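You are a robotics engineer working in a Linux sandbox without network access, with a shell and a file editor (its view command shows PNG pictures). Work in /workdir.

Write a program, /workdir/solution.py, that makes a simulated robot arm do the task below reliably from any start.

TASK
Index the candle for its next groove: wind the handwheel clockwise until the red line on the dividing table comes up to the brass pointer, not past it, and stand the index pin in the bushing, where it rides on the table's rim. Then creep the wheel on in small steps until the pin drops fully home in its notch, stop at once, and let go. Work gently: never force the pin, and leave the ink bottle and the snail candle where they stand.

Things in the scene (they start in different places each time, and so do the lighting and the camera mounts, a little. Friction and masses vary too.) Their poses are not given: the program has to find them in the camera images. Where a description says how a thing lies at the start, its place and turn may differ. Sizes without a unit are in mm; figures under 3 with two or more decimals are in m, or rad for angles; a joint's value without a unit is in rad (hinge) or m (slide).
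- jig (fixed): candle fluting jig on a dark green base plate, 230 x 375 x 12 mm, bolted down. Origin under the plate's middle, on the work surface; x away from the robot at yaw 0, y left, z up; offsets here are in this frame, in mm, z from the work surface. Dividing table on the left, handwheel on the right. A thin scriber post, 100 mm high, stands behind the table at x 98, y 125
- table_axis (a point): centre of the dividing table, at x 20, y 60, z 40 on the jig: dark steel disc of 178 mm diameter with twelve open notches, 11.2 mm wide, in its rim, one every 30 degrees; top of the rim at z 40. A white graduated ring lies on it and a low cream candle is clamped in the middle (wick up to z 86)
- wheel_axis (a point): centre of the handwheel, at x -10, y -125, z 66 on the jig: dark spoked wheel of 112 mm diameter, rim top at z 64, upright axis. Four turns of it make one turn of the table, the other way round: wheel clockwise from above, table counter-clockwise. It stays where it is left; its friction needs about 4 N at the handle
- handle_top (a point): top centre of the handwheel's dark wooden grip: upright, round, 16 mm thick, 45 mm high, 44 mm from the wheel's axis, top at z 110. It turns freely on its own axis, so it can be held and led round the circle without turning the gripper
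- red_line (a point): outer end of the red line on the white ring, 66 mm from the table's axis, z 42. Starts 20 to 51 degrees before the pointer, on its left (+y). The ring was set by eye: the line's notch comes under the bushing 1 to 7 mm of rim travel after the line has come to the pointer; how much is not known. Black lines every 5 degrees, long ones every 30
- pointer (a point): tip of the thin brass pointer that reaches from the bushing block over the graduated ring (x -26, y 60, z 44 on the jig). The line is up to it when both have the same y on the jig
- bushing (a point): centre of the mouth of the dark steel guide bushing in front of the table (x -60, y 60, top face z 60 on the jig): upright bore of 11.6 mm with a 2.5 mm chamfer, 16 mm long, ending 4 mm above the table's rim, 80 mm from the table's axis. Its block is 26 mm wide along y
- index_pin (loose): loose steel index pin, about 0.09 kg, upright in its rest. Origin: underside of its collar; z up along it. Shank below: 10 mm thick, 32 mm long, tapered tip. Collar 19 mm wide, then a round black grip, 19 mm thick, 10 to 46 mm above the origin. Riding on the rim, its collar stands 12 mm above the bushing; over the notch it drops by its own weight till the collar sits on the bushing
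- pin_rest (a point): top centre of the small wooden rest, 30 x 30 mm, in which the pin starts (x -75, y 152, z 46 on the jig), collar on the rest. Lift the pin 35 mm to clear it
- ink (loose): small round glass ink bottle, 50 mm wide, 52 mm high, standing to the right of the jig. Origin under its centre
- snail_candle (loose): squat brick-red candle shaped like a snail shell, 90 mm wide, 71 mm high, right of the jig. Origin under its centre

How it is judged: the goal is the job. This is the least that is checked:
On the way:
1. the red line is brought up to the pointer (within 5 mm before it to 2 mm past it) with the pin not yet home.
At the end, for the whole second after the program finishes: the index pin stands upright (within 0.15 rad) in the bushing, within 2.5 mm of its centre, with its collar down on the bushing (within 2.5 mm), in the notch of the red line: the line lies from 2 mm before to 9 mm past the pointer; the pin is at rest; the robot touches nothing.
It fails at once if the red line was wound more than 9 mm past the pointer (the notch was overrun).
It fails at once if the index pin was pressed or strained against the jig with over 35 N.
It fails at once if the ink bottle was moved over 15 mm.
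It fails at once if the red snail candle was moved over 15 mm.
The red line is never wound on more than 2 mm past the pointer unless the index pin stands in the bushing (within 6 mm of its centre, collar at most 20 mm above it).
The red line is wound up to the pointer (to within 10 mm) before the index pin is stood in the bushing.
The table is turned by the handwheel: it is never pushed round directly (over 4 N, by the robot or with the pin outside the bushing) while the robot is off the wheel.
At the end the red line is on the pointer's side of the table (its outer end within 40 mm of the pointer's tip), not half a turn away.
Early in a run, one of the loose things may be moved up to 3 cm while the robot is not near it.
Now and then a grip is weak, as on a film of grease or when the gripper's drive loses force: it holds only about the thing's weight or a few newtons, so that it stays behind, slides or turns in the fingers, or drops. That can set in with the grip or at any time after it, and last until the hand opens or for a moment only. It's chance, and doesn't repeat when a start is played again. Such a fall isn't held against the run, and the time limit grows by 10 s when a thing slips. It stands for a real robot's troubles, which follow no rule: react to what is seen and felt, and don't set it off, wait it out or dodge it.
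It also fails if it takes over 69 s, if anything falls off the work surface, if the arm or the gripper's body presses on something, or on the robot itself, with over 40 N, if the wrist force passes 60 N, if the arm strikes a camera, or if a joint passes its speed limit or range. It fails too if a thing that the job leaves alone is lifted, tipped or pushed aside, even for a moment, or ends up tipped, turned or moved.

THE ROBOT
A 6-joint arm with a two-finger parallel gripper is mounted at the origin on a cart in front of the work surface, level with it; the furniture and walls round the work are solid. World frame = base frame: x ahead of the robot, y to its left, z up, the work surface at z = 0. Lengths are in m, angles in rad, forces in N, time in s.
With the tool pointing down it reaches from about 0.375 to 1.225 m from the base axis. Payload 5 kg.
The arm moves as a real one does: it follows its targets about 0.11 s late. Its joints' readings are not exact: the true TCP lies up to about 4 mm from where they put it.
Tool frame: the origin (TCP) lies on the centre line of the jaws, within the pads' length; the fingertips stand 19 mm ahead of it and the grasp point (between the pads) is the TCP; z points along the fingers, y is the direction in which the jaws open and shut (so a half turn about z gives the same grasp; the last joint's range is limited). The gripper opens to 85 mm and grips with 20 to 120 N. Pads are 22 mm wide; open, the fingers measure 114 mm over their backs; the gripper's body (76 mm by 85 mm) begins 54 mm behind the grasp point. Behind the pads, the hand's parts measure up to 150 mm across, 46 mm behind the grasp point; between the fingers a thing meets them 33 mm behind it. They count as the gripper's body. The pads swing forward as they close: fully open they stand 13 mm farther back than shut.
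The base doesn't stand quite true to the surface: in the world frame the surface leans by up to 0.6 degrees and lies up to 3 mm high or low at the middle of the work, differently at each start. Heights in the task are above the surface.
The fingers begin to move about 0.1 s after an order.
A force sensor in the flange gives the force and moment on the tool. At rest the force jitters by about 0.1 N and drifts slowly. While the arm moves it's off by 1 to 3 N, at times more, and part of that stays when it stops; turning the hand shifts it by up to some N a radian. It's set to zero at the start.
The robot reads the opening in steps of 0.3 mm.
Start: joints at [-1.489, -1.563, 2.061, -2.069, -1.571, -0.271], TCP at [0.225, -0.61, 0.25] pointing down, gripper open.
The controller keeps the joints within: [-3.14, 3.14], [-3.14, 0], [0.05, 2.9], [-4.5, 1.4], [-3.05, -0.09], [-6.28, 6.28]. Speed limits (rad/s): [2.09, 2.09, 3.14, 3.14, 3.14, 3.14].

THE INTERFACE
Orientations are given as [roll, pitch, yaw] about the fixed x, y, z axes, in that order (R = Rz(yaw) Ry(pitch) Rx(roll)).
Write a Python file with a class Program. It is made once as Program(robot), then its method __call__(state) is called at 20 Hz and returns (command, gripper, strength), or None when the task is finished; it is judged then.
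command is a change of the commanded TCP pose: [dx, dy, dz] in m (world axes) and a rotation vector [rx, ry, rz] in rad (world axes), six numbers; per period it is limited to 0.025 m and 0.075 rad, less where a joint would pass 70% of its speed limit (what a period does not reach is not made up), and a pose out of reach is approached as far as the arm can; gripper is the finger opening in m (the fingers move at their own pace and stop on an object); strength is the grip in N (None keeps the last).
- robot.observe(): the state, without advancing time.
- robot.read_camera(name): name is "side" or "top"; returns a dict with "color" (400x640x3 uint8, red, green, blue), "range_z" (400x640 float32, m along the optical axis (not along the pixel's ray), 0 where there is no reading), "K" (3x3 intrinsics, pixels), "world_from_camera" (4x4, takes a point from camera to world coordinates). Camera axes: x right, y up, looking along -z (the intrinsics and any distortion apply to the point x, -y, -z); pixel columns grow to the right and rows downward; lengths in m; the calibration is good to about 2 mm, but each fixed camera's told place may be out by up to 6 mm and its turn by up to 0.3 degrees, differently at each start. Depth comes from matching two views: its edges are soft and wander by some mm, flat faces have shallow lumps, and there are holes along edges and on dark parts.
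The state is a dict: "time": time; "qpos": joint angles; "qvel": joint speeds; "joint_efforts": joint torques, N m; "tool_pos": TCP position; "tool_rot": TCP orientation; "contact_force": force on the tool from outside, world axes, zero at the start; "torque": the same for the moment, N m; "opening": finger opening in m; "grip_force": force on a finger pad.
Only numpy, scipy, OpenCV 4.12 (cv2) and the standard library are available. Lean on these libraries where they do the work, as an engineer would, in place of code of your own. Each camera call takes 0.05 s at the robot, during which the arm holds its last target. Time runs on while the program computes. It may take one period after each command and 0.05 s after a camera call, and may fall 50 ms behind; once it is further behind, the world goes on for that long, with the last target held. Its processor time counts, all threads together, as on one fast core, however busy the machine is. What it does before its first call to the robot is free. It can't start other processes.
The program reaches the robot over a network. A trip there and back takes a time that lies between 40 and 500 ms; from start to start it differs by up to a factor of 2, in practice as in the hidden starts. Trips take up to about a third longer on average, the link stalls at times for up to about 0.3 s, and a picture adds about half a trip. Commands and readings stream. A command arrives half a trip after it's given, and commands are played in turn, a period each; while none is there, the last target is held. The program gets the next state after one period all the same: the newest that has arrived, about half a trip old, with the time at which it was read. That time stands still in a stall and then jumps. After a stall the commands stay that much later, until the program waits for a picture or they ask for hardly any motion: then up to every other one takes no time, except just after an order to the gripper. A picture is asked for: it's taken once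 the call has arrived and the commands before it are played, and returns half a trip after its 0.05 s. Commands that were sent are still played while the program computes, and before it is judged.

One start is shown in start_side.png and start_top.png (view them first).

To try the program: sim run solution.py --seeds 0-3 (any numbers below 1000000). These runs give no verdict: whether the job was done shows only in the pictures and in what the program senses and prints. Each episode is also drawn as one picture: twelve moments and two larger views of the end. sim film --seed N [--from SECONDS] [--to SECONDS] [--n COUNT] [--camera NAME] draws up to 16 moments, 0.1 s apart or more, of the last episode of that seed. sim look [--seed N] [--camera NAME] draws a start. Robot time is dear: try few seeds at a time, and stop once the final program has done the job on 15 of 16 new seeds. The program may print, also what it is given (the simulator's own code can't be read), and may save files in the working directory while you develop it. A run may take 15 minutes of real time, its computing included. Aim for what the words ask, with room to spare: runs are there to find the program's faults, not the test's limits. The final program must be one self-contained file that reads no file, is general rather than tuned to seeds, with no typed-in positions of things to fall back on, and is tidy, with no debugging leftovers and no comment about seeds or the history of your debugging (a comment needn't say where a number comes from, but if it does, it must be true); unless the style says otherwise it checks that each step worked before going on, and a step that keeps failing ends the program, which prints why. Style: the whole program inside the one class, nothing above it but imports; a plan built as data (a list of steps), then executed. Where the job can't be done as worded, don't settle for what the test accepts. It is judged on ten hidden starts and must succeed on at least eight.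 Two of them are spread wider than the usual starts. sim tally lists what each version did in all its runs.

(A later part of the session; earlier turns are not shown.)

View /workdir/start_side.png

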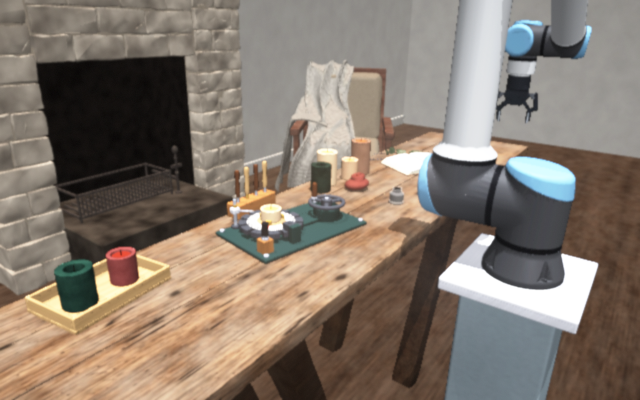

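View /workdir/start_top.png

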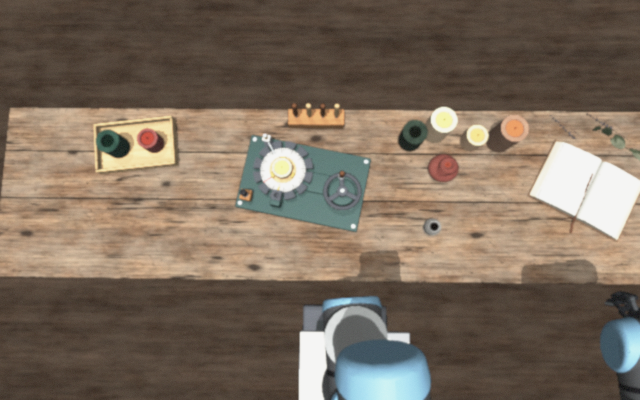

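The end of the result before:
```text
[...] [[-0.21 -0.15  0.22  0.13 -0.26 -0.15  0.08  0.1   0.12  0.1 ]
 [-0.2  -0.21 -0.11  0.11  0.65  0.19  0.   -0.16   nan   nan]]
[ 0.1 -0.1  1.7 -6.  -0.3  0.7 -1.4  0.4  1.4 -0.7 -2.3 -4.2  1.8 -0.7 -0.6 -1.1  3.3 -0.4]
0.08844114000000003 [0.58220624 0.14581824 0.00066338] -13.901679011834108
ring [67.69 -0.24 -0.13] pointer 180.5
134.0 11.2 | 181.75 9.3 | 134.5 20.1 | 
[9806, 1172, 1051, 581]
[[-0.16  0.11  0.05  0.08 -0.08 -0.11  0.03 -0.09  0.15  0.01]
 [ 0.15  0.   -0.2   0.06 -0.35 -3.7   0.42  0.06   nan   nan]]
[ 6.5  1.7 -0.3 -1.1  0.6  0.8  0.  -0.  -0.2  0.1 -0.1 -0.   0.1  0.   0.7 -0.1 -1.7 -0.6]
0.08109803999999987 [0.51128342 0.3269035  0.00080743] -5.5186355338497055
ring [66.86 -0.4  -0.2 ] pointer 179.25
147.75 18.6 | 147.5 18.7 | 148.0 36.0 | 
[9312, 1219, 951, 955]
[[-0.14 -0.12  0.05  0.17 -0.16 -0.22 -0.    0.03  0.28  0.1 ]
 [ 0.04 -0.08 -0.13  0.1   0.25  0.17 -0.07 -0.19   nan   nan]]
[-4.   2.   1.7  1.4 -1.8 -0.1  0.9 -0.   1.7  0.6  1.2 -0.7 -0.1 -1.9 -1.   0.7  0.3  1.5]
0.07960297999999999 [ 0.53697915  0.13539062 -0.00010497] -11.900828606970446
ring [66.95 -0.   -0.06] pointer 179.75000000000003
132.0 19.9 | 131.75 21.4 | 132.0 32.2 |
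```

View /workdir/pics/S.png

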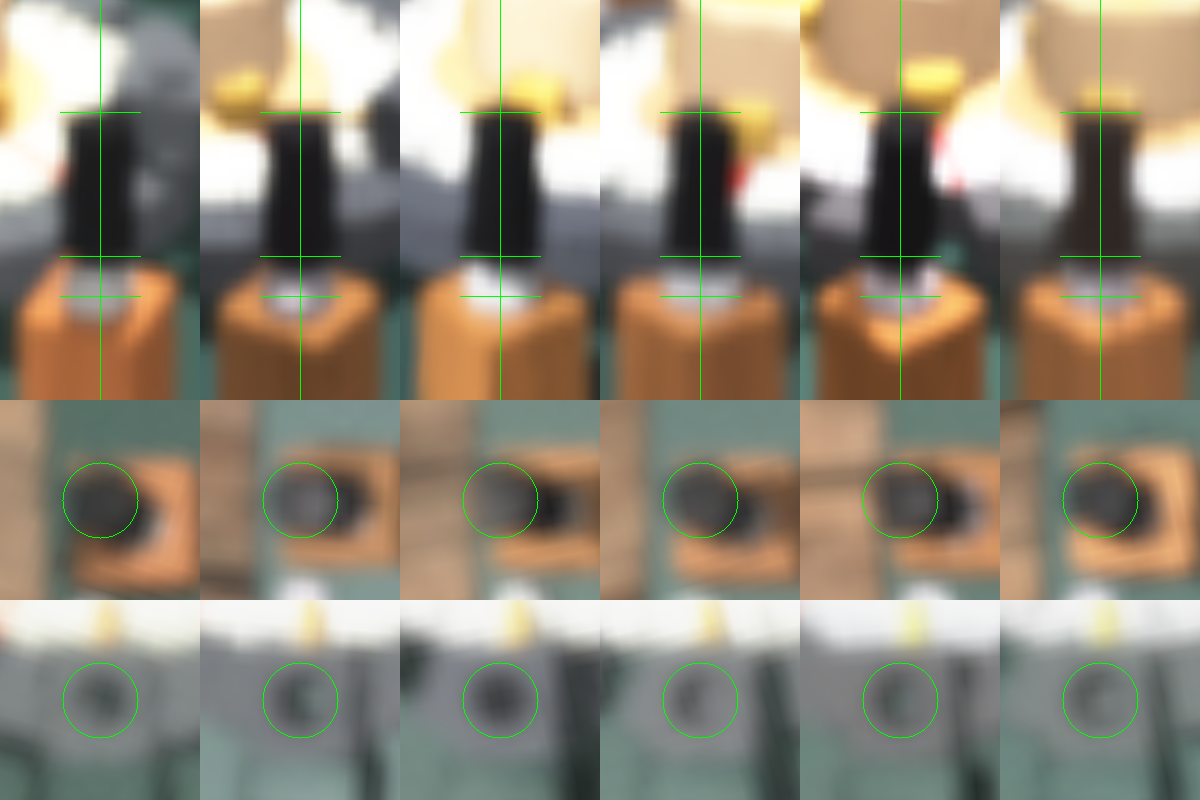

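```bash
cd /workdir; python3 - <<'E'
s=open('vis.py').read().split("HUB=0.004")[0].replace('HUB','0.004').replace('print(','(lambda *a,**k:0)(')
s+='''
import pickle,os
class Program(V):
    def __init__(s,robot):
        s.r=robot;s.st=robot.observe();s.pos=s.st['tool_pos'].copy();s.rot=Rotation.from_euler('xyz',s.st['tool_rot']);s.g=.06;s.log=[];s.tag='';s.im=[]
        s.gen=s.run()
    def __call__(s,st):
        s.st=st
        s.log.append((s.tag,st,s.pos.copy(),s.g))
        c=next(s.gen,None)
        if c is None: pickle.dump((s.log,s.im,s.jig,s.cameras,s.K),open('d/e%d.pk'%len(os.listdir('d')),'wb'))
        return c
    def tick(s,p=None,r=None):
        p=s.pos if p is None else p; r=s.rot if r is None else r
        c=np.r_[p-s.pos,(r*s.rot.inv()).as_rotvec()];s.pos=p.copy();s.rot=r
        yield c,s.g,20
    def wait(s,n):
        for _ in range(n): yield from s.tick()
    def move(s,p,yaw,T):
        p0=s.pos;r0=s.rot;d=(Rotation.from_euler('xyz',[np.pi,0,yaw])*r0.inv()).as_rotvec()
        n=int(T*20)
        for i in range(1,n+1):
            u=.5-.5*np.cos(np.pi*i/n)
            yield from s.tick(p0+(p-p0)*u,Rotation.from_rotvec(d*u)*r0)
    def snap(s):
        s.im.append((s.tag,{n:s.r.read_camera(n)['color'] for n in ('top','side')}))
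    def run(s):
        shots={}
        for n in('top','side'):
            c=s.r.read_camera(n);c['color']=c['color'].astype(np.float32);shots[n]=c
        s.survey(shots)
        a=np.radians(np.arange(-180,180,1.))
        w=s.view('top',shots['top']['color'],s.circle(s.WHEEL+[0,0,.044],np.arange(.039,.05,.001),a))
        th=a[ndimage.gaussian_filter1d((w[...,0]-w[...,1]).mean(0),5).argmax()]
        J=s.jig;jy=np.arctan2(J[1,0],J[0,0]);C=J[:3,:3]@(s.WHEEL+[0,0,.034])+J[:3,3];th+=jy
        e=np.array([np.cos(th),np.sin(th),0]);H=C+.044*e
        yaw=th-np.pi/2
        print('th',np.degrees(th),H)
        yield from s.move(np.array([.55,-.25,.25]),yaw,1.6)
        yield from s.move(H+[0,0,.07],yaw,1.6)
        s.tag='down'
        yield from s.move(H,yaw,1.)
        s.g=.04
        yield from s.wait(12)
        s.tag='close';F0=s.st['contact_force']
        while abs((s.st['contact_force']-F0)@e)<1.5 and s.g>.012:
            s.g-=.001;yield from s.tick()
        off=np.sign((s.st['contact_force']-F0)@e)*(s.st['opening']-.016)/2
        print('off',off)
        yield from s.wait(8)
        s.tag='centre'
        yield from s.move(H+e*off,yaw,.4)
        yield from s.wait(6);s.g=0;s.tag='grip'
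        yield from s.wait(16)
        s.snap();s.tag='stiff'
        H=s.pos.copy();C=H-.044*e
        for d in (e*.0005,-e*.0005,0*e,np.array([0,0,.0005]),0*e):
            yield from s.move(H+d,yaw,.1);yield from s.wait(8)
        s.tag='wind'
        for k in range(1,71):
            a=th-k*.02
            yield from s.tick(C+.044*np.array([np.cos(a),np.sin(a),0]))
            if np.linalg.norm(s.st['contact_force']-F0)>25:break
        yield from s.wait(10);s.snap();s.tag='open';s.g=.05
        yield from s.wait(14)
        yield from s.move(s.pos+[0,0,.06],yaw,.6)
'''
open('exp.py','w').write(s)
E
sim run exp.py --seeds 0; cat > show.py <<'E'
import pickle,sys,numpy as np
np.set_printoptions(suppress=True,linewidth=200,precision=2)
L=pickle.load(open(sys.argv[1],'rb'))[0]
a,b,k=(float(x) for x in sys.argv[2:5])
for tag,st,p,g in L[::int(k)]:
    if a<=st['time']<=b: print(tag,'%.2f'%st['time'],p*1000,(st['tool_pos']-p)*1000,'F',st['contact_force'],'g %.1f %.1f %.1f'%(g*1000,st['opening']*1000,st['grip_force']))
E
python3 show.py d/e6.pk 3 100 1
```

```text
seed 0: ran (18.07 s)
  peaks (forces smoothed over 0.04 s; joint_speed as a share of its limit): {'wrist_N': 17.04, 'joint_speed': 0.38}
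  printed:
    th 2.096027371839463 [0.58636929 0.02853399 0.10067376]
    off -0.0009759999999999994
seed 0 drawn, picture: /workdir/pics/film_7_0.png
1 run
 3.01 [579.72 -22.38 185.17] [ -6.44 -51.53  14.67] F [ 1.21 -3.18  0.52] g 60.0 60.1 0.0
 3.04 [581.04 -12.26 182.29] [ -6.64 -53.03  15.1 ] F [ 2.73 -1.23  1.43] g 60.0 60.1 0.0
 3.10 [582.24  -3.08 179.68] [ -5.97 -47.59  13.54] F [4.13 0.4  0.69] g 60.0 60.1 0.0
 3.15 [583.3    5.06 177.36] [ -5.5  -43.83  12.42] F [ 3.59 -0.87 -0.76] g 60.0 60.1 0.0
 3.21 [584.22  12.09 175.36] [ -4.76 -37.84  10.73] F [ 2.51 -1.89 -0.2 ] g 60.0 60.1 0.0
 3.26 [584.99  17.93 173.69] [ -4.22 -33.42   9.49] F [ 3.92 -0.5   0.24] g 60.0 60.1 0.0
 3.31 [585.59  22.54 172.38] [ -3.64 -28.66   8.17] F [ 4.12 -1.96 -0.58] g 60.0 60.1 0.0
 3.36 [586.02  25.86 171.44] [ -3.02 -23.63   6.74] F [ 2.88 -2.02 -0.66] g 60.0 60.1 0.0
 3.41 [586.28  27.86 170.86] [ -2.37 -18.38   5.22] F [ 1.97 -1.22  0.21] g 60.0 60.1 0.0
 3.46 [586.37  28.53 170.67] [ -1.69 -12.94   3.66] F [ 3.04 -0.26  0.38] g 60.0 60.1 0.0
down 3.51 [586.37  28.53 170.24] [-1.08 -8.06  2.68] F [ 3.69 -0.2  -1.01] g 60.0 60.1 0.0
down 3.55 [586.37  28.53 168.96] [-0.7  -4.95  3.07] F [ 3.51 -1.27 -0.76] g 60.0 60.1 0.0
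down 3.61 [586.37  28.53 166.86] [-0.35 -2.1   4.35] F [ 2.77 -0.54 -1.17] g 60.0 60.1 0.0
down 3.66 [586.37  28.53 163.99] [-0.16 -0.87  6.74] F [ 2.89 -1.45 -0.34] g 60.0 60.1 0.0
down 3.69 [586.37  28.53 160.42] [-0.07 -0.46  9.92] F [ 3.03 -1.47  0.1 ] g 60.0 60.1 0.0
down 3.75 [586.37  28.53 156.25] [ 0.04 -0.15 12.87] F [ 3.1  -1.17 -0.05] g 60.0 60.1 0.0
down 3.81 [586.37  28.53 151.56] [ 0.11 -0.06 15.39] F [ 3.11 -1.56  0.12] g 60.0 60.1 0.0
down 3.85 [586.37  28.53 146.49] [ 0.13 -0.04 18.31] F [ 3.37 -1.34  1.03] g 60.0 60.1 0.0
down 3.89 [586.37  28.53 141.15] [ 0.15 -0.03 21.  ] F [ 3.34 -0.98  0.1 ] g 60.0 60.1 0.0
down 3.95 [586.37  28.53 135.67] [ 0.15 -0.03 22.02] F [ 2.99 -0.58  0.32] g 60.0 60.1 0.0
down 4.00 [586.37  28.53 130.2 ] [ 0.14 -0.03 23.02] F [ 2.   -0.31  0.41] g 60.0 60.1 0.0
down 4.06 [586.37  28.53 124.86] [ 0.13 -0.03 22.71] F [ 3.24 -1.23  1.55] g 60.0 60.1 0.0
down 4.10 [586.37  28.53 119.78] [ 0.12 -0.03 23.47] F [ 3.3  -1.73  0.53] g 60.0 60.1 0.0
down 4.15 [586.37  28.53 115.1 ] [ 0.11 -0.03 22.81] F [ 3.06 -1.45  0.23] g 60.0 60.1 0.0
down 4.21 [586.37  28.53 110.93] [ 0.08 -0.02 20.69] F [ 3.84 -1.39  0.73] g 60.0 60.1 0.0
down 4.25 [586.37  28.53 107.36] [ 0.06 -0.02 19.83] F [ 3.34 -1.82  0.96] g 60.0 60.1 0.0
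down 4.30 [586.37  28.53 104.49] [ 0.03 -0.01 17.58] F [ 3.4  -1.33  0.57] g 60.0 60.1 0.0
down 4.36 [586.37  28.53 102.39] [-0.   -0.01 14.15] F [ 2.85 -1.1  -0.73] g 60.0 60.1 0.0
down 4.40 [586.37  28.53 101.1 ] [-0.03 -0.01 11.85] F [ 2.15 -0.65  0.25] g 60.0 60.1 0.0
down 4.46 [586.37  28.53 100.67] [-0.05 -0.    8.02] F [ 3.73 -0.72 -0.32] g 60.0 60.1 0.0
down 4.50 [586.37  28.53 100.67] [-0.08  0.01  5.44] F [ 3.36 -1.05 -0.1 ] g 40.0 60.1 0.0
down 4.56 [586.37  28.53 100.67] [-0.11  0.01  2.71] F [ 3.61 -0.24 -0.53] g 40.0 60.1 0.0
down 4.61 [586.37  28.53 100.67] [-0.13  0.01  1.22] F [ 2.84 -0.81  0.1 ] g 40.0 60.1 0.0
down 4.66 [586.37  28.53 100.67] [-0.12  0.01  0.45] F [ 2.96 -1.3   0.23] g 40.0 60.1 0.0
down 4.71 [586.37  28.53 100.67] [-0.09  0.01  0.14] F [ 2.81 -1.17  0.29] g 40.0 55.2 0.0
down 4.75 [586.37  28.53 100.67] [-0.06  0.01  0.04] F [ 2.93 -1.38  0.71] g 40.0 49.2 0.0
down 4.80 [586.37  28.53 100.67] [-0.02 -0.    0.01] F [ 3.09 -0.88  0.12] g 40.0 41.9 0.0
down 4.86 [586.37  28.53 100.67] [-0.01  0.    0.  ] F [ 2.71 -1.03  0.13] g 40.0 40.0 0.0
down 4.91 [586.37  28.53 100.67] [0.   0.   0.01] F [ 3.23 -1.07  0.09] g 40.0 40.0 0.0
down 4.96 [586.37  28.53 100.67] [-0.   -0.01  0.  ] F [ 2.85 -0.92  0.34] g 40.0 40.0 0.0
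down 5.00 [586.37  28.53 100.67] [ 0. -0. -0.] F [ 2.73 -0.88  0.57] g 40.0 40.0 0.0
down 5.06 [586.37  28.53 100.67] [-0.   -0.01 -0.  ] F [ 2.84 -0.93  0.09] g 40.0 40.0 0.0
close 5.10 [586.37  28.53 100.67] [ 0.   -0.01  0.01] F [ 2.91 -1.13  0.22] g 39.0 40.0 0.0
close 5.15 [586.37  28.53 100.67] [ 0.01 -0.01  0.  ] F [ 2.72 -0.92  0.27] g 38.0 40.0 0.0
close 5.21 [586.37  28.53 100.67] [ 0.01 -0.01  0.  ] F [ 2.91 -0.97  0.15] g 37.0 40.0 0.0
close 5.25 [586.37  28.53 100.67] [ 0. -0. -0.] F [ 2.58 -1.47  0.27] g 36.0 40.0 0.0
close 5.31 [586.37  28.53 100.67] [ 0.01 -0.    0.  ] F [ 2.8  -1.03  0.11] g 35.0 39.2 0.0
close 5.35 [586.37  28.53 100.67] [ 0. -0.  0.] F [ 3.08 -0.6   0.88] g 34.0 38.1 0.0
close 5.39 [586.37  28.53 100.67] [ 0.01 -0.    0.01] F [ 2.73 -1.02  0.39] g 33.0 37.3 0.0
close 5.46 [586.37  28.53 100.67] [ 0.01 -0.01  0.01] F [ 2.69 -1.42  0.3 ] g 32.0 36.2 0.0
close 5.51 [586.37  28.53 100.67] [ 0.01 -0.01  0.02] F [ 2.82 -1.    0.48] g 31.0 35.1 0.0
close 5.55 [586.37  28.53 100.67] [ 0.01 -0.    0.01] F [ 2.94 -1.24  0.75] g 30.0 34.0 0.0
close 5.61 [586.37  28.53 100.67] [-0. -0.  0.] F [ 3.01 -0.88  0.6 ] g 29.0 33.2 0.0
close 5.66 [586.37  28.53 100.67] [ 0.   -0.01 -0.  ] F [ 3.21 -1.01  0.21] g 28.0 32.1 0.0
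close 5.70 [586.37  28.53 100.67] [ 0.01 -0.01  0.01] F [ 2.52 -0.73  0.32] g 27.0 31.0 0.0
close 5.76 [586.37  28.53 100.67] [-0.   -0.01  0.  ] F [ 2.99 -1.05  0.21] g 26.0 29.9 0.0
close 5.79 [586.37  28.53 100.67] [-0.   -0.01 -0.  ] F [ 3.02 -1.38  0.68] g 25.0 29.1 0.0
close 5.85 [586.37  28.53 100.67] [ 0.01 -0.01  0.01] F [ 2.86 -1.12  0.29] g 24.0 28.0 0.0
close 5.90 [586.37  28.53 100.67] [ 0.   -0.01  0.01] F [ 2.82 -0.96  0.45] g 23.0 27.2 0.0
close 5.95 [586.37  28.53 100.67] [0.01 0.   0.01] F [ 3.   -1.08  0.27] g 22.0 26.1 0.0
close 6.01 [586.37  28.53 100.67] [ 0. -0.  0.] F [ 2.67 -0.9   0.36] g 21.0 25.0 0.0
close 6.05 [586.37  28.53 100.67] [ 0. -0.  0.] F [ 2.76 -1.23  0.48] g 20.0 24.2 0.0
close 6.11 [586.37  28.53 100.67] [ 0.   -0.01  0.  ] F [ 2.82 -1.24  0.63] g 19.0 23.1 0.0
close 6.16 [586.37  28.53 100.67] [-0. -0. -0.] F [ 2.97 -0.94  0.34] g 18.0 22.0 0.0
close 6.20 [586.37  28.53 100.67] [0.   0.   0.01] F [ 2.92 -0.9   0.45] g 17.0 21.2 0.0
close 6.25 [586.37  28.53 100.67] [ 0.   -0.01  0.  ] F [ 2.77 -0.88  0.41] g 16.0 20.1 0.0
close 6.30 [586.37  28.53 100.67] [0. 0. 0.] F [ 2.74 -1.02  0.38] g 15.0 19.0 0.0
close 6.36 [586.37  28.53 100.67] [-0.04  0.   -0.02] F [ 1.11 -1.23  0.96] g 14.0 18.0 0.9
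close 6.39 [586.37  28.53 100.67] [-0.15 -0.   -0.08] F [-4.22 -1.94  5.29] g 14.0 17.1 3.6
close 6.45 [586.37  28.53 100.67] [-0.41 -0.   -0.16] F [-9.34 -1.69 11.79] g 14.0 16.3 7.6
close 6.50 [586.37  28.53 100.67] [-0.43 -0.02 -0.09] F [-9.79 -1.23 13.11] g 14.0 15.8 19.9
close 6.55 [586.37  28.53 100.67] [-0.45 -0.02 -0.07] F [-9.   -1.78 12.14] g 14.0 15.8 19.7
close 6.61 [586.37  28.53 100.67] [-0.46 -0.01 -0.07] F [-8.73 -1.4  11.59] g 14.0 15.8 19.7
close 6.66 [586.37  28.53 100.67] [-0.46 -0.01 -0.07] F [-9.01 -1.49 12.05] g 14.0 15.8 19.7
close 6.71 [586.37  28.53 100.67] [-0.46 -0.01 -0.07] F [-9.32 -1.65 11.58] g 14.0 15.8 19.7
close 6.75 [586.37  28.53 100.67] [-0.46 -0.01 -0.07] F [-8.61 -1.46 12.29] g 14.0 15.8 19.7
centre 6.81 [586.33  28.53 100.67] [-0.43 -0.01 -0.07] F [-8.67 -1.99 11.78] g 14.0 15.8 19.7
centre 6.86 [586.23  28.53 100.67] [-0.32 -0.01 -0.07] F [-9.35 -1.71 11.79] g 14.0 15.8 19.7
centre 6.90 [586.07  28.52 100.67] [-0.15 -0.01 -0.07] F [-9.19 -2.04 12.2 ] g 14.0 15.8 19.7
centre 6.95 [585.88  28.52 100.67] [ 0.01  0.01 -0.07] F [-8.86 -1.52 12.  ] g 14.0 15.8 19.7
centre 7.01 [585.69  28.51 100.67] [ 0.17 -0.   -0.07] F [-7.75 -1.96 11.2 ] g 14.0 15.8 19.6
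centre 7.06 [585.54  28.5  100.67] [ 0.28 -0.02 -0.06] F [-6.25 -1.76  9.61] g 14.0 15.8 19.5
centre 7.11 [585.43  28.5  100.67] [ 0.33 -0.05 -0.03] F [-4.66 -1.69  7.78] g 14.0 15.8 19.4
centre 7.15 [585.39  28.5  100.67] [ 0.29 -0.05 -0.  ] F [-2.53 -1.96  5.99] g 14.0 15.8 19.4
centre 7.20 [585.39  28.5  100.67] [ 0.19 -0.05  0.03] F [ 0.6  -1.59  3.32] g 14.0 15.8 19.5
centre 7.26 [585.39  28.5  100.67] [ 0.13 -0.05  0.06] F [ 2.49 -1.77  1.44] g 14.0 15.8 19.5
centre 7.31 [585.39  28.5  100.67] [ 0.1  -0.06  0.07] F [ 3.71 -1.63  0.66] g 14.0 15.8 19.5
centre 7.36 [585.39  28.5  100.67] [ 0.1  -0.06  0.08] F [ 3.83 -1.75  0.41] g 14.0 15.8 19.5
centre 7.41 [585.39  28.5  100.67] [ 0.09 -0.06  0.07] F [ 3.4  -1.78  0.71] g 14.0 15.8 19.5
centre 7.45 [585.39  28.5  100.67] [ 0.09 -0.07  0.08] F [ 4.01 -1.74  0.81] g 14.0 15.8 19.5
grip 7.50 [585.39  28.5  100.67] [ 0.09 -0.06  0.08] F [ 3.83 -1.94  0.64] g 0.0 15.8 19.5
grip 7.56 [585.39  28.5  100.67] [ 0.09 -0.06  0.07] F [ 3.9  -1.79  0.62] g 0.0 15.8 19.5
grip 7.60 [585.39  28.5  100.67] [ 0.09 -0.06  0.08] F [ 3.63 -1.72  0.73] g 0.0 15.8 19.5
grip 7.64 [585.39  28.5  100.67] [ 0.09 -0.06  0.07] F [ 3.92 -1.43  0.72] g 0.0 15.8 19.5
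grip 7.71 [585.39  28.5  100.67] [ 0.09 -0.06  0.07] F [ 3.56 -1.67  0.72] g 0.0 15.8 19.5
grip 7.75 [585.39  28.5  100.67] [ 0.09 -0.06  0.08] F [ 3.61 -1.54  0.32] g 0.0 15.8 19.5
grip 7.81 [585.39  28.5  100.67] [ 0.09 -0.07  0.07] F [ 3.83 -1.8   0.38] g 0.0 15.8 19.5
grip 7.86 [585.39  28.5  100.67] [ 0.09 -0.06  0.07] F [ 3.6  -1.72  0.52] g 0.0 15.8 19.5
grip 7.91 [585.39  28.5  100.67] [ 0.09 -0.07  0.07] F [ 3.64 -1.76  0.47] g 0.0 15.8 19.5
grip 7.95 [585.39  28.5  100.67] [ 0.09 -0.05  0.07] F [ 3.95 -1.45  0.58] g 0.0 15.8 19.5
grip 8.01 [585.39  28.5  100.67] [ 0.09 -0.06  0.07] F [ 3.72 -1.61  0.84] g 0.0 15.8 19.5
grip 8.06 [585.39  28.5  100.67] [ 0.1  -0.06  0.07] F [ 3.91 -1.62  0.33] g 0.0 15.8 19.5
grip 8.11 [585.39  28.5  100.67] [ 0.09 -0.06  0.08] F [ 4.05 -1.66  0.36] g 0.0 15.8 19.5
grip 8.16 [585.39  28.5  100.67] [ 0.09 -0.06  0.07] F [ 3.8  -1.65  0.64] g 0.0 15.8 19.5
grip 8.19 [585.39  28.5  100.67] [ 0.09 -0.06  0.07] F [ 3.9  -1.49  0.92] g 0.0 15.8 19.5
grip 8.26 [585.39  28.5  100.67] [ 0.09 -0.06  0.07] F [ 4.25 -1.51  0.79] g 0.0 15.8 19.5
stiff 8.58 [585.64  28.51 100.67] [-0.16 -0.07  0.07] F [ 3.79 -1.2   0.57] g 0.0 15.8 19.5
stiff 8.64 [585.89  28.52 100.67] [-0.41 -0.08  0.07] F [ 3.37 -1.7   0.61] g 0.0 15.8 19.5
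stiff 8.68 [585.89  28.52 100.67] [-0.38 -0.07  0.07] F [ 2.7  -1.75  1.04] g 0.0 15.8 19.5
stiff 8.73 [585.89  28.52 100.67] [-0.3  -0.02  0.03] F [ 0.55 -1.44  3.81] g 0.0 15.8 19.8
stiff 8.78 [585.89  28.52 100.67] [-0.23 -0.    0.01] F [-1.41 -0.96  5.4 ] g 0.0 15.8 20.1
stiff 8.84 [585.89  28.52 100.67] [-0.2  -0.   -0.01] F [-2.4  -1.17  6.49] g 0.0 15.8 20.1
stiff 8.88 [585.89  28.52 100.67] [-0.19 -0.01 -0.01] F [-2.63 -1.43  6.17] g 0.0 15.8 20.2
stiff 8.93 [585.89  28.52 100.67] [-0.19 -0.01  0.  ] F [-2.73 -1.21  6.81] g 0.0 15.8 20.2
stiff 8.98 [585.89  28.52 100.67] [-0.19 -0.01 -0.  ] F [-2.93 -1.24  6.75] g 0.0 15.8 20.2
stiff 9.03 [585.89  28.52 100.67] [-0.19 -0.01  0.  ] F [-2.54 -1.12  6.7 ] g 0.0 15.8 20.2
stiff 9.09 [585.39  28.5  100.67] [ 0.3   0.01 -0.01] F [-2.93 -0.9   6.64] g 0.0 15.8 20.2
stiff 9.13 [584.89  28.48 100.67] [ 0.8   0.02 -0.01] F [-2.76 -1.01  6.52] g 0.0 15.8 20.2
stiff 9.18 [584.89  28.48 100.67] [0.77 0.   0.01] F [-1.57 -1.14  5.73] g 0.0 15.8 20.1
stiff 9.24 [584.89  28.48 100.67] [ 0.59 -0.05  0.05] F [ 3.44 -1.24  1.25] g 0.0 15.8 19.6
stiff 9.28 [584.89  28.48 100.67] [ 0.49 -0.05  0.11] F [ 6.6  -1.05 -1.13] g 0.0 15.8 19.5
stiff 9.32 [584.89  28.48 100.67] [ 0.42 -0.05  0.14] F [ 8.99 -1.13 -3.9 ] g 0.0 15.8 19.5
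stiff 9.39 [584.89  28.48 100.67] [ 0.38 -0.06  0.15] F [ 9.75 -0.86 -4.76] g 0.0 15.8 19.5
stiff 9.43 [584.89  28.48 100.67] [ 0.38 -0.06  0.16] F [10.16 -1.11 -4.81] g 0.0 15.8 19.5
stiff 9.45 [584.89  28.48 100.67] [ 0.38 -0.06  0.15] F [10.22 -1.11 -5.06] g 0.0 15.8 19.6
stiff 9.53 [584.89  28.48 100.67] [ 0.37 -0.05  0.15] F [10.43 -1.29 -5.13] g 0.0 15.8 19.6
stiff 9.59 [585.14  28.49 100.67] [ 0.12 -0.07  0.15] F [10.23 -1.1  -4.89] g 0.0 15.8 19.6
stiff 9.63 [585.39  28.5  100.67] [-0.14 -0.08  0.15] F [10.31 -0.93 -4.97] g 0.0 15.8 19.6
stiff 9.69 [585.39  28.5  100.67] [-0.09 -0.06  0.14] F [ 9.19 -0.83 -3.94] g 0.0 15.8 19.6
stiff 9.72 [585.39  28.5  100.67] [-0.04 -0.04  0.12] F [ 7.24 -1.08 -2.94] g 0.0 15.8 19.8
stiff 9.79 [585.39  28.5  100.67] [ 0.05 -0.    0.09] F [ 4.64 -0.56 -0.08] g 0.0 15.8 20.0
stiff 9.83 [585.39  28.5  100.67] [ 0.08 -0.01  0.08] F [ 4.03 -1.01  0.9 ] g 0.0 15.8 20.1
stiff 9.88 [585.39  28.5  100.67] [ 0.08 -0.01  0.07] F [ 3.81 -0.59  0.88] g 0.0 15.8 20.1
stiff 9.94 [585.39  28.5  100.67] [ 0.09 -0.01  0.07] F [ 3.97 -0.67  0.88] g 0.0 15.8 20.1
stiff 9.99 [585.39  28.5  100.67] [ 0.08 -0.    0.06] F [ 3.77 -0.72  1.13] g 0.0 15.8 20.1
stiff 10.03 [585.39  28.5  100.67] [ 0.09 -0.01  0.08] F [ 3.79 -0.76  0.56] g 0.0 15.8 20.1
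stiff 10.08 [585.39  28.5  100.92] [ 0.09 -0.01 -0.18] F [ 3.88 -0.53  0.94] g 0.0 15.8 20.1
stiff 10.14 [585.39  28.5  101.17] [ 0.09 -0.01 -0.42] F [ 3.51 -0.67  1.07] g 0.0 15.8 20.1
stiff 10.19 [585.39  28.5  101.17] [ 0.07  0.   -0.39] F [ 4.99 -0.57 -0.82] g 0.0 15.8 19.9
stiff 10.24 [585.39  28.5  101.17] [ 0.04  0.   -0.31] F [ 6.46 -1.36 -4.51] g 0.0 15.8 19.5
stiff 10.29 [585.39  28.5  101.17] [-0.01  0.01 -0.26] F [ 8.28 -2.05 -8.05] g 0.0 15.8 19.6
stiff 10.34 [585.39  28.5  101.17] [-0.04  0.02 -0.24] F [ 9.13 -1.85 -9.28] g 0.0 15.8 19.6
stiff 10.39 [585.39  28.5  101.17] [-0.04  0.02 -0.23] F [  9.4   -1.71 -10.  ] g 0.0 15.8 19.6
stiff 10.43 [585.39  28.5  101.17] [-0.05  0.02 -0.24] F [ 9.42 -2.1  -9.61] g 0.0 15.8 19.6
stiff 10.48 [585.39  28.5  101.17] [-0.04  0.02 -0.23] F [ 9.59 -1.8  -9.42] g 0.0 15.8 19.6
stiff 10.53 [585.39  28.5  101.17] [-0.05  0.02 -0.23] F [ 9.53 -1.68 -9.55] g 0.0 15.8 19.6
stiff 10.58 [585.39  28.5  100.92] [-0.04  0.03  0.02] F [ 9.44 -1.86 -9.57] g 0.0 15.8 19.6
stiff 10.63 [585.39  28.5  100.67] [-0.05  0.01  0.27] F [ 9.37 -1.87 -9.08] g 0.0 15.8 19.6
stiff 10.68 [585.39  28.5  100.67] [-0.04  0.02  0.25] F [ 9.14 -1.53 -8.2 ] g 0.0 15.8 19.7
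stiff 10.73 [585.39  28.5  100.67] [-0.01  0.01  0.17] F [ 7.07 -1.52 -5.06] g 0.0 15.8 20.1
stiff 10.78 [585.39  28.5  100.67] [ 0.05 -0.    0.11] F [ 4.86 -1.33 -0.67] g 0.0 15.8 20.5
stiff 10.84 [585.39  28.5  100.67] [ 0.08 -0.    0.08] F [ 4.13 -0.77  0.87] g 0.0 15.8 20.6
stiff 10.88 [585.39  28.5  100.67] [ 0.08 -0.01  0.06] F [ 3.65 -0.72  1.57] g 0.0 15.8 20.7
stiff 10.93 [585.39  28.5  100.67] [ 0.09 -0.01  0.07] F [ 3.83 -0.97  1.05] g 0.0 15.8 20.7
stiff 10.99 [585.39  28.5  100.67] [ 0.08 -0.01  0.07] F [ 3.37 -0.49  1.03] g 0.0 15.8 20.7
stiff 11.03 [585.39  28.5  100.67] [ 0.08 -0.01  0.07] F [ 3.49 -0.94  1.27] g 0.0 15.8 20.7
wind 11.08 [585.42  27.62 100.67] [0.07 0.87 0.07] F [ 3.75 -1.05  0.95] g 0.0 15.8 20.7
wind 11.13 [585.42  26.74 100.67] [0.05 1.76 0.06] F [ 3.9  -1.28  0.95] g 0.0 15.8 20.7
wind 11.18 [585.41  25.86 100.67] [0.08 2.48 0.07] F [3.82 1.08 1.05] g 0.0 15.8 20.7
wind 11.24 [585.38  24.98 100.67] [0.11 2.98 0.06] F [4.06 3.08 1.15] g 0.0 15.8 20.7
wind 11.28 [585.33  24.1  100.67] [0.16 3.33 0.06] F [4.03 2.67 0.91] g 0.0 15.8 20.7
wind 11.34 [585.27  23.22 100.67] [0.24 3.29 0.07] F [4.38 3.2  0.15] g 0.0 15.8 20.6
wind 11.38 [585.19  22.35 100.67] [0.31 3.47 0.07] F [4.39 2.69 0.17] g 0.0 15.8 20.6
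wind 11.43 [585.09  21.47 100.67] [0.38 3.47 0.06] F [ 5.29  3.14 -0.62] g 0.0 15.8 20.6
wind 11.47 [584.97  20.6  100.67] [0.47 3.61 0.07] F [ 5.55  2.88 -1.44] g 0.0 15.8 20.6
wind 11.53 [584.84  19.73 100.67] [0.54 3.46 0.07] F [ 5.48  2.68 -0.5 ] g 0.0 15.8 20.5
wind 11.58 [584.69  18.86 100.67] [0.61 3.44 0.07] F [ 6.07  2.92 -1.4 ] g 0.0 15.8 20.5
wind 11.63 [584.52  18.   100.67] [0.68 3.43 0.06] F [ 6.05  2.44 -0.54] g 0.0 15.8 20.5
wind 11.68 [584.33  17.14 100.67] [0.76 3.41 0.07] F [ 6.81  2.49 -1.09] g 0.0 15.8 20.4
wind 11.74 [584.13  16.28 100.67] [0.81 3.25 0.07] F [ 7.29  1.89 -2.11] g 0.0 15.8 20.4
wind 11.78 [583.91  15.43 100.67] [0.91 3.37 0.07] F [ 7.86  2.12 -2.27] g 0.0 15.8 20.4
wind 11.83 [583.67  14.58 100.67] [0.98 3.35 0.07] F [ 7.29  2.18 -2.91] g 0.0 15.8 20.3
wind 11.88 [583.41  13.74 100.67] [1.09 3.47 0.07] F [ 7.42  1.8  -3.25] g 0.0 15.8 20.3
wind 11.93 [583.14  12.91 100.67] [1.12 3.31 0.06] F [ 8.85  1.8  -3.24] g 0.0 15.8 20.3
wind 11.97 [582.85  12.07 100.67] [1.23 3.42 0.06] F [ 8.62  1.38 -3.85] g 0.0 15.8 20.3
wind 12.03 [582.55  11.25 100.67] [1.26 3.25 0.06] F [ 8.5   1.19 -4.3 ] g 0.0 15.8 20.2
wind 12.09 [582.23  10.43 100.67] [1.3  3.08 0.07] F [ 9.31  1.83 -4.08] g 0.0 15.8 20.2
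wind 12.13 [581.89   9.62 100.67] [1.4  3.19 0.07] F [ 8.85  1.4  -4.83] g 0.0 15.8 20.2
wind 12.18 [581.54   8.81 100.67] [1.46 3.16 0.06] F [ 9.2   1.47 -4.57] g 0.0 15.8 20.1
wind 12.24 [581.17   8.01 100.67] [1.49 2.98 0.07] F [ 9.32  1.49 -5.19] g 0.0 15.8 20.1
wind 12.29 [580.78   7.22 100.67] [1.54 2.95 0.06] F [ 9.08  1.22 -5.25] g 0.0 15.8 20.1
wind 12.32 [580.38   6.44 100.67] [1.72 3.19 0.06] F [ 9.24  1.41 -5.29] g 0.0 15.8 20.1
wind 12.39 [579.96   5.66 100.67] [1.66 2.87 0.06] F [ 9.47  0.95 -5.66] g 0.0 15.8 20.1
wind 12.43 [579.53   4.9  100.67] [1.79 2.97 0.06] F [ 9.41  0.87 -5.62] g 0.0 15.8 20.0
wind 12.47 [579.09   4.14 100.67] [1.92 3.06 0.06] F [ 9.55  0.71 -5.39] g 0.0 15.8 20.0
wind 12.53 [578.62   3.39 100.67] [1.91 2.88 0.06] F [10.29  0.99 -5.88] g 0.0 15.8 20.0
wind 12.58 [578.15   2.65 100.67] [1.97 2.85 0.05] F [10.55  0.21 -6.46] g 0.0 15.8 20.0
wind 12.64 [577.65   1.92 100.67] [1.96 2.67 0.05] F [10.27 -0.12 -6.26] g 0.0 15.8 20.0
wind 12.68 [577.15   1.2  100.67] [2.09 2.75 0.05] F [10.45 -0.68 -7.04] g 0.0 15.8 19.9
wind 12.74 [576.63   0.49 100.67] [2.05 2.58 0.04] F [10.61 -0.9  -6.5 ] g 0.0 15.8 19.9
wind 12.79 [576.09  -0.21 100.67] [2.11 2.54 0.05] F [10.7  -0.35 -7.2 ] g 0.0 15.8 19.9
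wind 12.84 [575.54  -0.89 100.67] [2.17 2.49 0.05] F [10.69 -1.11 -7.  ] g 0.0 15.8 19.9
wind 12.88 [574.98  -1.57 100.67] [2.3  2.56 0.04] F [10.68 -1.16 -7.13] g 0.0 15.8 19.9
wind 12.93 [574.4   -2.24 100.67] [2.44 2.63 0.05] F [10.89 -1.86 -7.68] g 0.0 15.8 19.9
wind 12.98 [573.81  -2.89 100.67] [2.41 2.45 0.04] F [10.87 -2.1  -7.27] g 0.0 15.8 19.8
wind 13.03 [573.21  -3.53 100.67] [2.54 2.52 0.04] F [11.15 -2.7  -7.86] g 0.0 15.8 19.8
wind 13.08 [572.6   -4.16 100.67] [2.5  2.35 0.03] F [11.56 -2.04 -7.44] g 0.0 15.8 19.8
wind 13.14 [571.97  -4.78 100.67] [2.45 2.19 0.03] F [11.3  -2.73 -7.78] g 0.0 15.8 19.8
wind 13.18 [571.33  -5.38 100.67] [2.59 2.24 0.03] F [10.84 -2.18 -7.94] g 0.0 15.8 19.8
wind 13.24 [570.68  -5.98 100.67] [2.53 2.08 0.03] F [10.83 -2.77 -8.34] g 0.0 15.8 19.8
wind 13.28 [570.02  -6.55 100.67] [2.68 2.12 0.03] F [10.62 -3.35 -8.57] g 0.0 15.8 19.8
wind 13.34 [569.34  -7.12 100.67] [2.61 1.96 0.02] F [10.7  -3.09 -8.22] g 0.0 15.8 19.8
wind 13.39 [568.66  -7.67 100.67] [2.64 1.91 0.02] F [11.14 -3.39 -8.29] g 0.0 15.8 19.8
wind 13.44 [567.96  -8.21 100.67] [2.68 1.85 0.02] F [10.07 -2.82 -8.36] g 0.0 15.8 19.8
wind 13.48 [567.25  -8.73 100.67] [2.83 1.9  0.02] F [ 9.96 -3.01 -8.54] g 0.0 15.8 19.8
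wind 13.53 [566.53  -9.24 100.67] [2.87 1.84 0.01] F [10.51 -2.94 -8.93] g 0.0 15.8 19.7
wind 13.59 [565.81  -9.74 100.67] [2.78 1.68 0.01] F [10.72 -3.92 -8.98] g 0.0 15.8 19.7
wind 13.62 [565.07 -10.22 100.67] [3.05 1.8  0.  ] F [10.27 -4.28 -9.04] g 0.0 15.8 19.7
wind 13.68 [564.32 -10.68 100.67] [3.09 1.74 0.  ] F [10.63 -4.08 -8.57] g 0.0 15.8 19.7
wind 13.72 [563.57 -11.13 100.67] [3.12 1.67 0.01] F [ 9.8  -4.47 -8.76] g 0.0 15.8 19.7
wind 13.78 [562.8  -11.57 100.67] [3.15 1.61 0.  ] F [10.41 -4.6  -8.4 ] g 0.0 15.8 19.7
wind 13.84 [562.03 -11.99 100.67] [ 2.93  1.39 -0.  ] F [10.09 -4.89 -8.67] g 0.0 15.8 19.7
wind 13.89 [561.25 -12.39 100.67] [2.96 1.33 0.  ] F [10.22 -4.51 -8.88] g 0.0 15.8 19.7
wind 13.93 [560.46 -12.78 100.67] [ 3.24  1.42 -0.  ] F [ 9.96 -5.23 -8.16] g 0.0 15.8 19.7
wind 13.99 [559.66 -13.15 100.67] [ 3.    1.21 -0.01] F [ 9.52 -4.93 -7.77] g 0.0 15.8 19.7
wind 14.04 [558.86 -13.51 100.67] [ 3.03  1.14 -0.01] F [ 9.69 -4.46 -8.56] g 0.0 15.8 19.7
wind 14.09 [558.04 -13.85 100.67] [ 3.04  1.08 -0.02] F [ 9.32 -5.01 -8.38] g 0.0 15.8 19.7
wind 14.13 [557.23 -14.17 100.67] [ 3.19  1.08 -0.03] F [ 9.71 -5.05 -8.64] g 0.0 15.8 19.7
wind 14.19 [556.4  -14.48 100.67] [ 3.08  0.96 -0.02] F [ 9.48 -5.58 -8.38] g 0.0 15.8 19.7
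wind 14.23 [555.57 -14.77 100.67] [ 3.24  0.96 -0.02] F [ 9.19 -5.49 -8.24] g 0.0 15.8 19.7
wind 14.29 [554.74 -15.05 100.67] [ 3.11  0.84 -0.03] F [ 9.42 -5.09 -8.38] g 0.0 15.8 19.7
wind 14.33 [553.89 -15.31 100.67] [ 3.26  0.82 -0.03] F [ 9.26 -5.55 -8.14] g 0.0 15.8 19.7
wind 14.39 [553.05 -15.55 100.67] [ 3.14  0.71 -0.03] F [ 9.13 -5.85 -8.31] g 0.0 15.8 19.7
wind 14.43 [552.2  -15.77 100.67] [ 3.29  0.69 -0.03] F [ 9.1  -6.2  -9.08] g 0.0 15.8 19.7
wind 14.49 [551.34 -15.98 100.67] [ 3.16  0.59 -0.03] F [ 9.04 -5.69 -8.1 ] g 0.0 15.8 19.8
wind 14.54 [550.48 -16.17 100.67] [ 3.17  0.53 -0.04] F [ 8.73 -6.19 -8.11] g 0.0 15.8 19.8
wind 14.59 [550.48 -16.17 100.67] [ 2.31  0.29 -0.04] F [ 8.73 -5.66 -8.49] g 0.0 15.8 19.8
wind 14.63 [550.48 -16.17 100.67] [ 1.6   0.11 -0.04] F [ 8.52 -6.54 -8.3 ] g 0.0 15.8 19.8
wind 14.69 [550.48 -16.17 100.67] [ 0.74 -0.08 -0.05] F [ 8.1  -6.09 -7.81] g 0.0 15.8 19.8
wind 14.72 [550.48 -16.17 100.67] [ 0.44 -0.16 -0.05] F [ 8.   -6.27 -7.77] g 0.0 15.8 19.8
wind 14.78 [550.48 -16.17 100.67] [ 0.23 -0.21 -0.05] F [ 8.41 -6.03 -7.84] g 0.0 15.8 19.8
wind 14.83 [550.48 -16.17 100.67] [ 0.12 -0.23 -0.05] F [ 7.81 -5.97 -7.95] g 0.0 15.8 19.8
wind 14.88 [550.48 -16.17 100.67] [ 0.09 -0.24 -0.05] F [ 7.99 -5.95 -8.03] g 0.0 15.8 19.8
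wind 14.94 [550.48 -16.17 100.67] [ 0.09 -0.25 -0.04] F [ 8.15 -6.25 -7.89] g 0.0 15.8 19.8
wind 14.99 [550.48 -16.17 100.67] [ 0.08 -0.24 -0.05] F [ 8.71 -5.77 -7.8 ] g 0.0 15.8 19.8
wind 15.03 [550.48 -16.17 100.67] [ 0.07 -0.24 -0.05] F [ 8.39 -6.06 -7.75] g 0.0 15.8 19.8
open 15.39 [550.48 -16.17 100.67] [ 0.08 -0.23 -0.05] F [ 8.15 -5.89 -7.89] g 50.0 15.8 19.8
open 15.44 [550.48 -16.17 100.67] [ 0.07 -0.24 -0.05] F [ 7.96 -5.86 -7.75] g 50.0 15.8 19.8
open 15.48 [550.48 -16.17 100.67] [ 0.08 -0.25 -0.04] F [ 7.95 -5.69 -7.74] g 50.0 15.8 19.8
open 15.54 [550.48 -16.17 100.67] [ 0.05 -0.21 -0.07] F [ 3.63 -0.65 -0.01] g 50.0 18.0 0.0
open 15.58 [550.48 -16.17 100.67] [ 0.01 -0.07 -0.05] F [ 3.61 -1.   -0.13] g 50.0 23.9 0.0
open 15.64 [550.48 -16.17 100.67] [ 0.   -0.02 -0.02] F [ 3.67 -1.15 -0.19] g 50.0 32.6 0.0
open 15.69 [550.48 -16.17 100.67] [-0.   -0.01 -0.01] F [ 3.36 -1.11 -0.28] g 50.0 40.3 0.0
open 15.75 [550.48 -16.17 100.67] [-0.   -0.01 -0.  ] F [ 3.81 -1.18 -0.39] g 50.0 48.7 0.0
open 15.79 [550.48 -16.17 100.67] [ 0.01 -0.01  0.  ] F [ 3.99 -0.84 -0.39] g 50.0 50.0 0.0
open 15.84 [550.48 -16.17 100.67] [ 0.   -0.    0.01] F [ 3.67 -0.74 -0.51] g 50.0 50.0 0.0
open 15.90 [550.48 -16.17 100.67] [0. 0. 0.] F [ 3.82 -1.07 -0.34] g 50.0 50.0 0.0
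open 15.94 [550.48 -16.17 100.67] [ 0.   -0.01  0.  ] F [ 3.66 -0.73 -0.26] g 50.0 50.0 0.0
open 16.00 [550.48 -16.17 100.67] [ 0. -0. -0.] F [ 3.96 -0.99 -0.19] g 50.0 50.0 0.0
open 16.05 [550.48 -16.17 100.67] [ 0.   -0.01  0.  ] F [ 3.38 -0.94 -0.39] g 50.0 50.0 0.0
open 16.10 [550.48 -16.17 101.7 ] [ 0.   -0.01 -1.02] F [ 4.16 -0.85  0.11] g 50.0 50.0 0.0
open 16.14 [550.48 -16.17 104.69] [ 0.01 -0.01 -4.01] F [ 3.94 -0.88 -0.23] g 50.0 50.0 0.0
open 16.19 [550.48 -16.17 109.46] [-0.05  0.02 -8.63] F [ 4.24 -0.88 -0.73] g 50.0 50.0 0.0
open 16.24 [550.48 -16.17 115.67] [ -0.12   0.03 -13.99] F [ 3.59 -1.33 -0.92] g 50.0 50.0 0.0
open 16.30 [550.48 -16.17 122.91] [ -0.21   0.05 -18.56] F [ 3.54 -1.8  -1.75] g 50.0 50.0 0.0
open 16.33 [550.48 -16.17 130.67] [ -0.22   0.05 -23.83] F [ 3.27 -1.13 -1.16] g 50.0 50.0 0.0
open 16.39 [550.48 -16.17 138.44] [ -0.2    0.05 -25.66] F [ 2.1  -2.15 -0.9 ] g 50.0 50.0 0.0
open 16.40 [550.48 -16.17 145.67] [ -0.19   0.04 -31.91] F [ 1.75 -1.94 -0.84] g 50.0 50.0 0.0
open 16.50 [550.48 -16.17 151.89] [ -0.03  -0.   -24.34] F [ 2.97 -0.8   0.21] g 50.0 50.0 0.0
open 16.55 [550.48 -16.17 156.65] [  0.29  -0.1  -23.07] F [ 2.9  -0.53  0.73] g 50.0 50.0 0.0
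open 16.60 [550.48 -16.17 159.65] [  0.17  -0.06 -21.46] F [ 2.55 -1.41 -0.94] g 50.0 50.0 0.0
open 16.64 [550.48 -16.17 160.67] [  0.03  -0.02 -18.1 ] F [ 2.93 -0.51 -0.53] g 50.0 50.0 0.0
```

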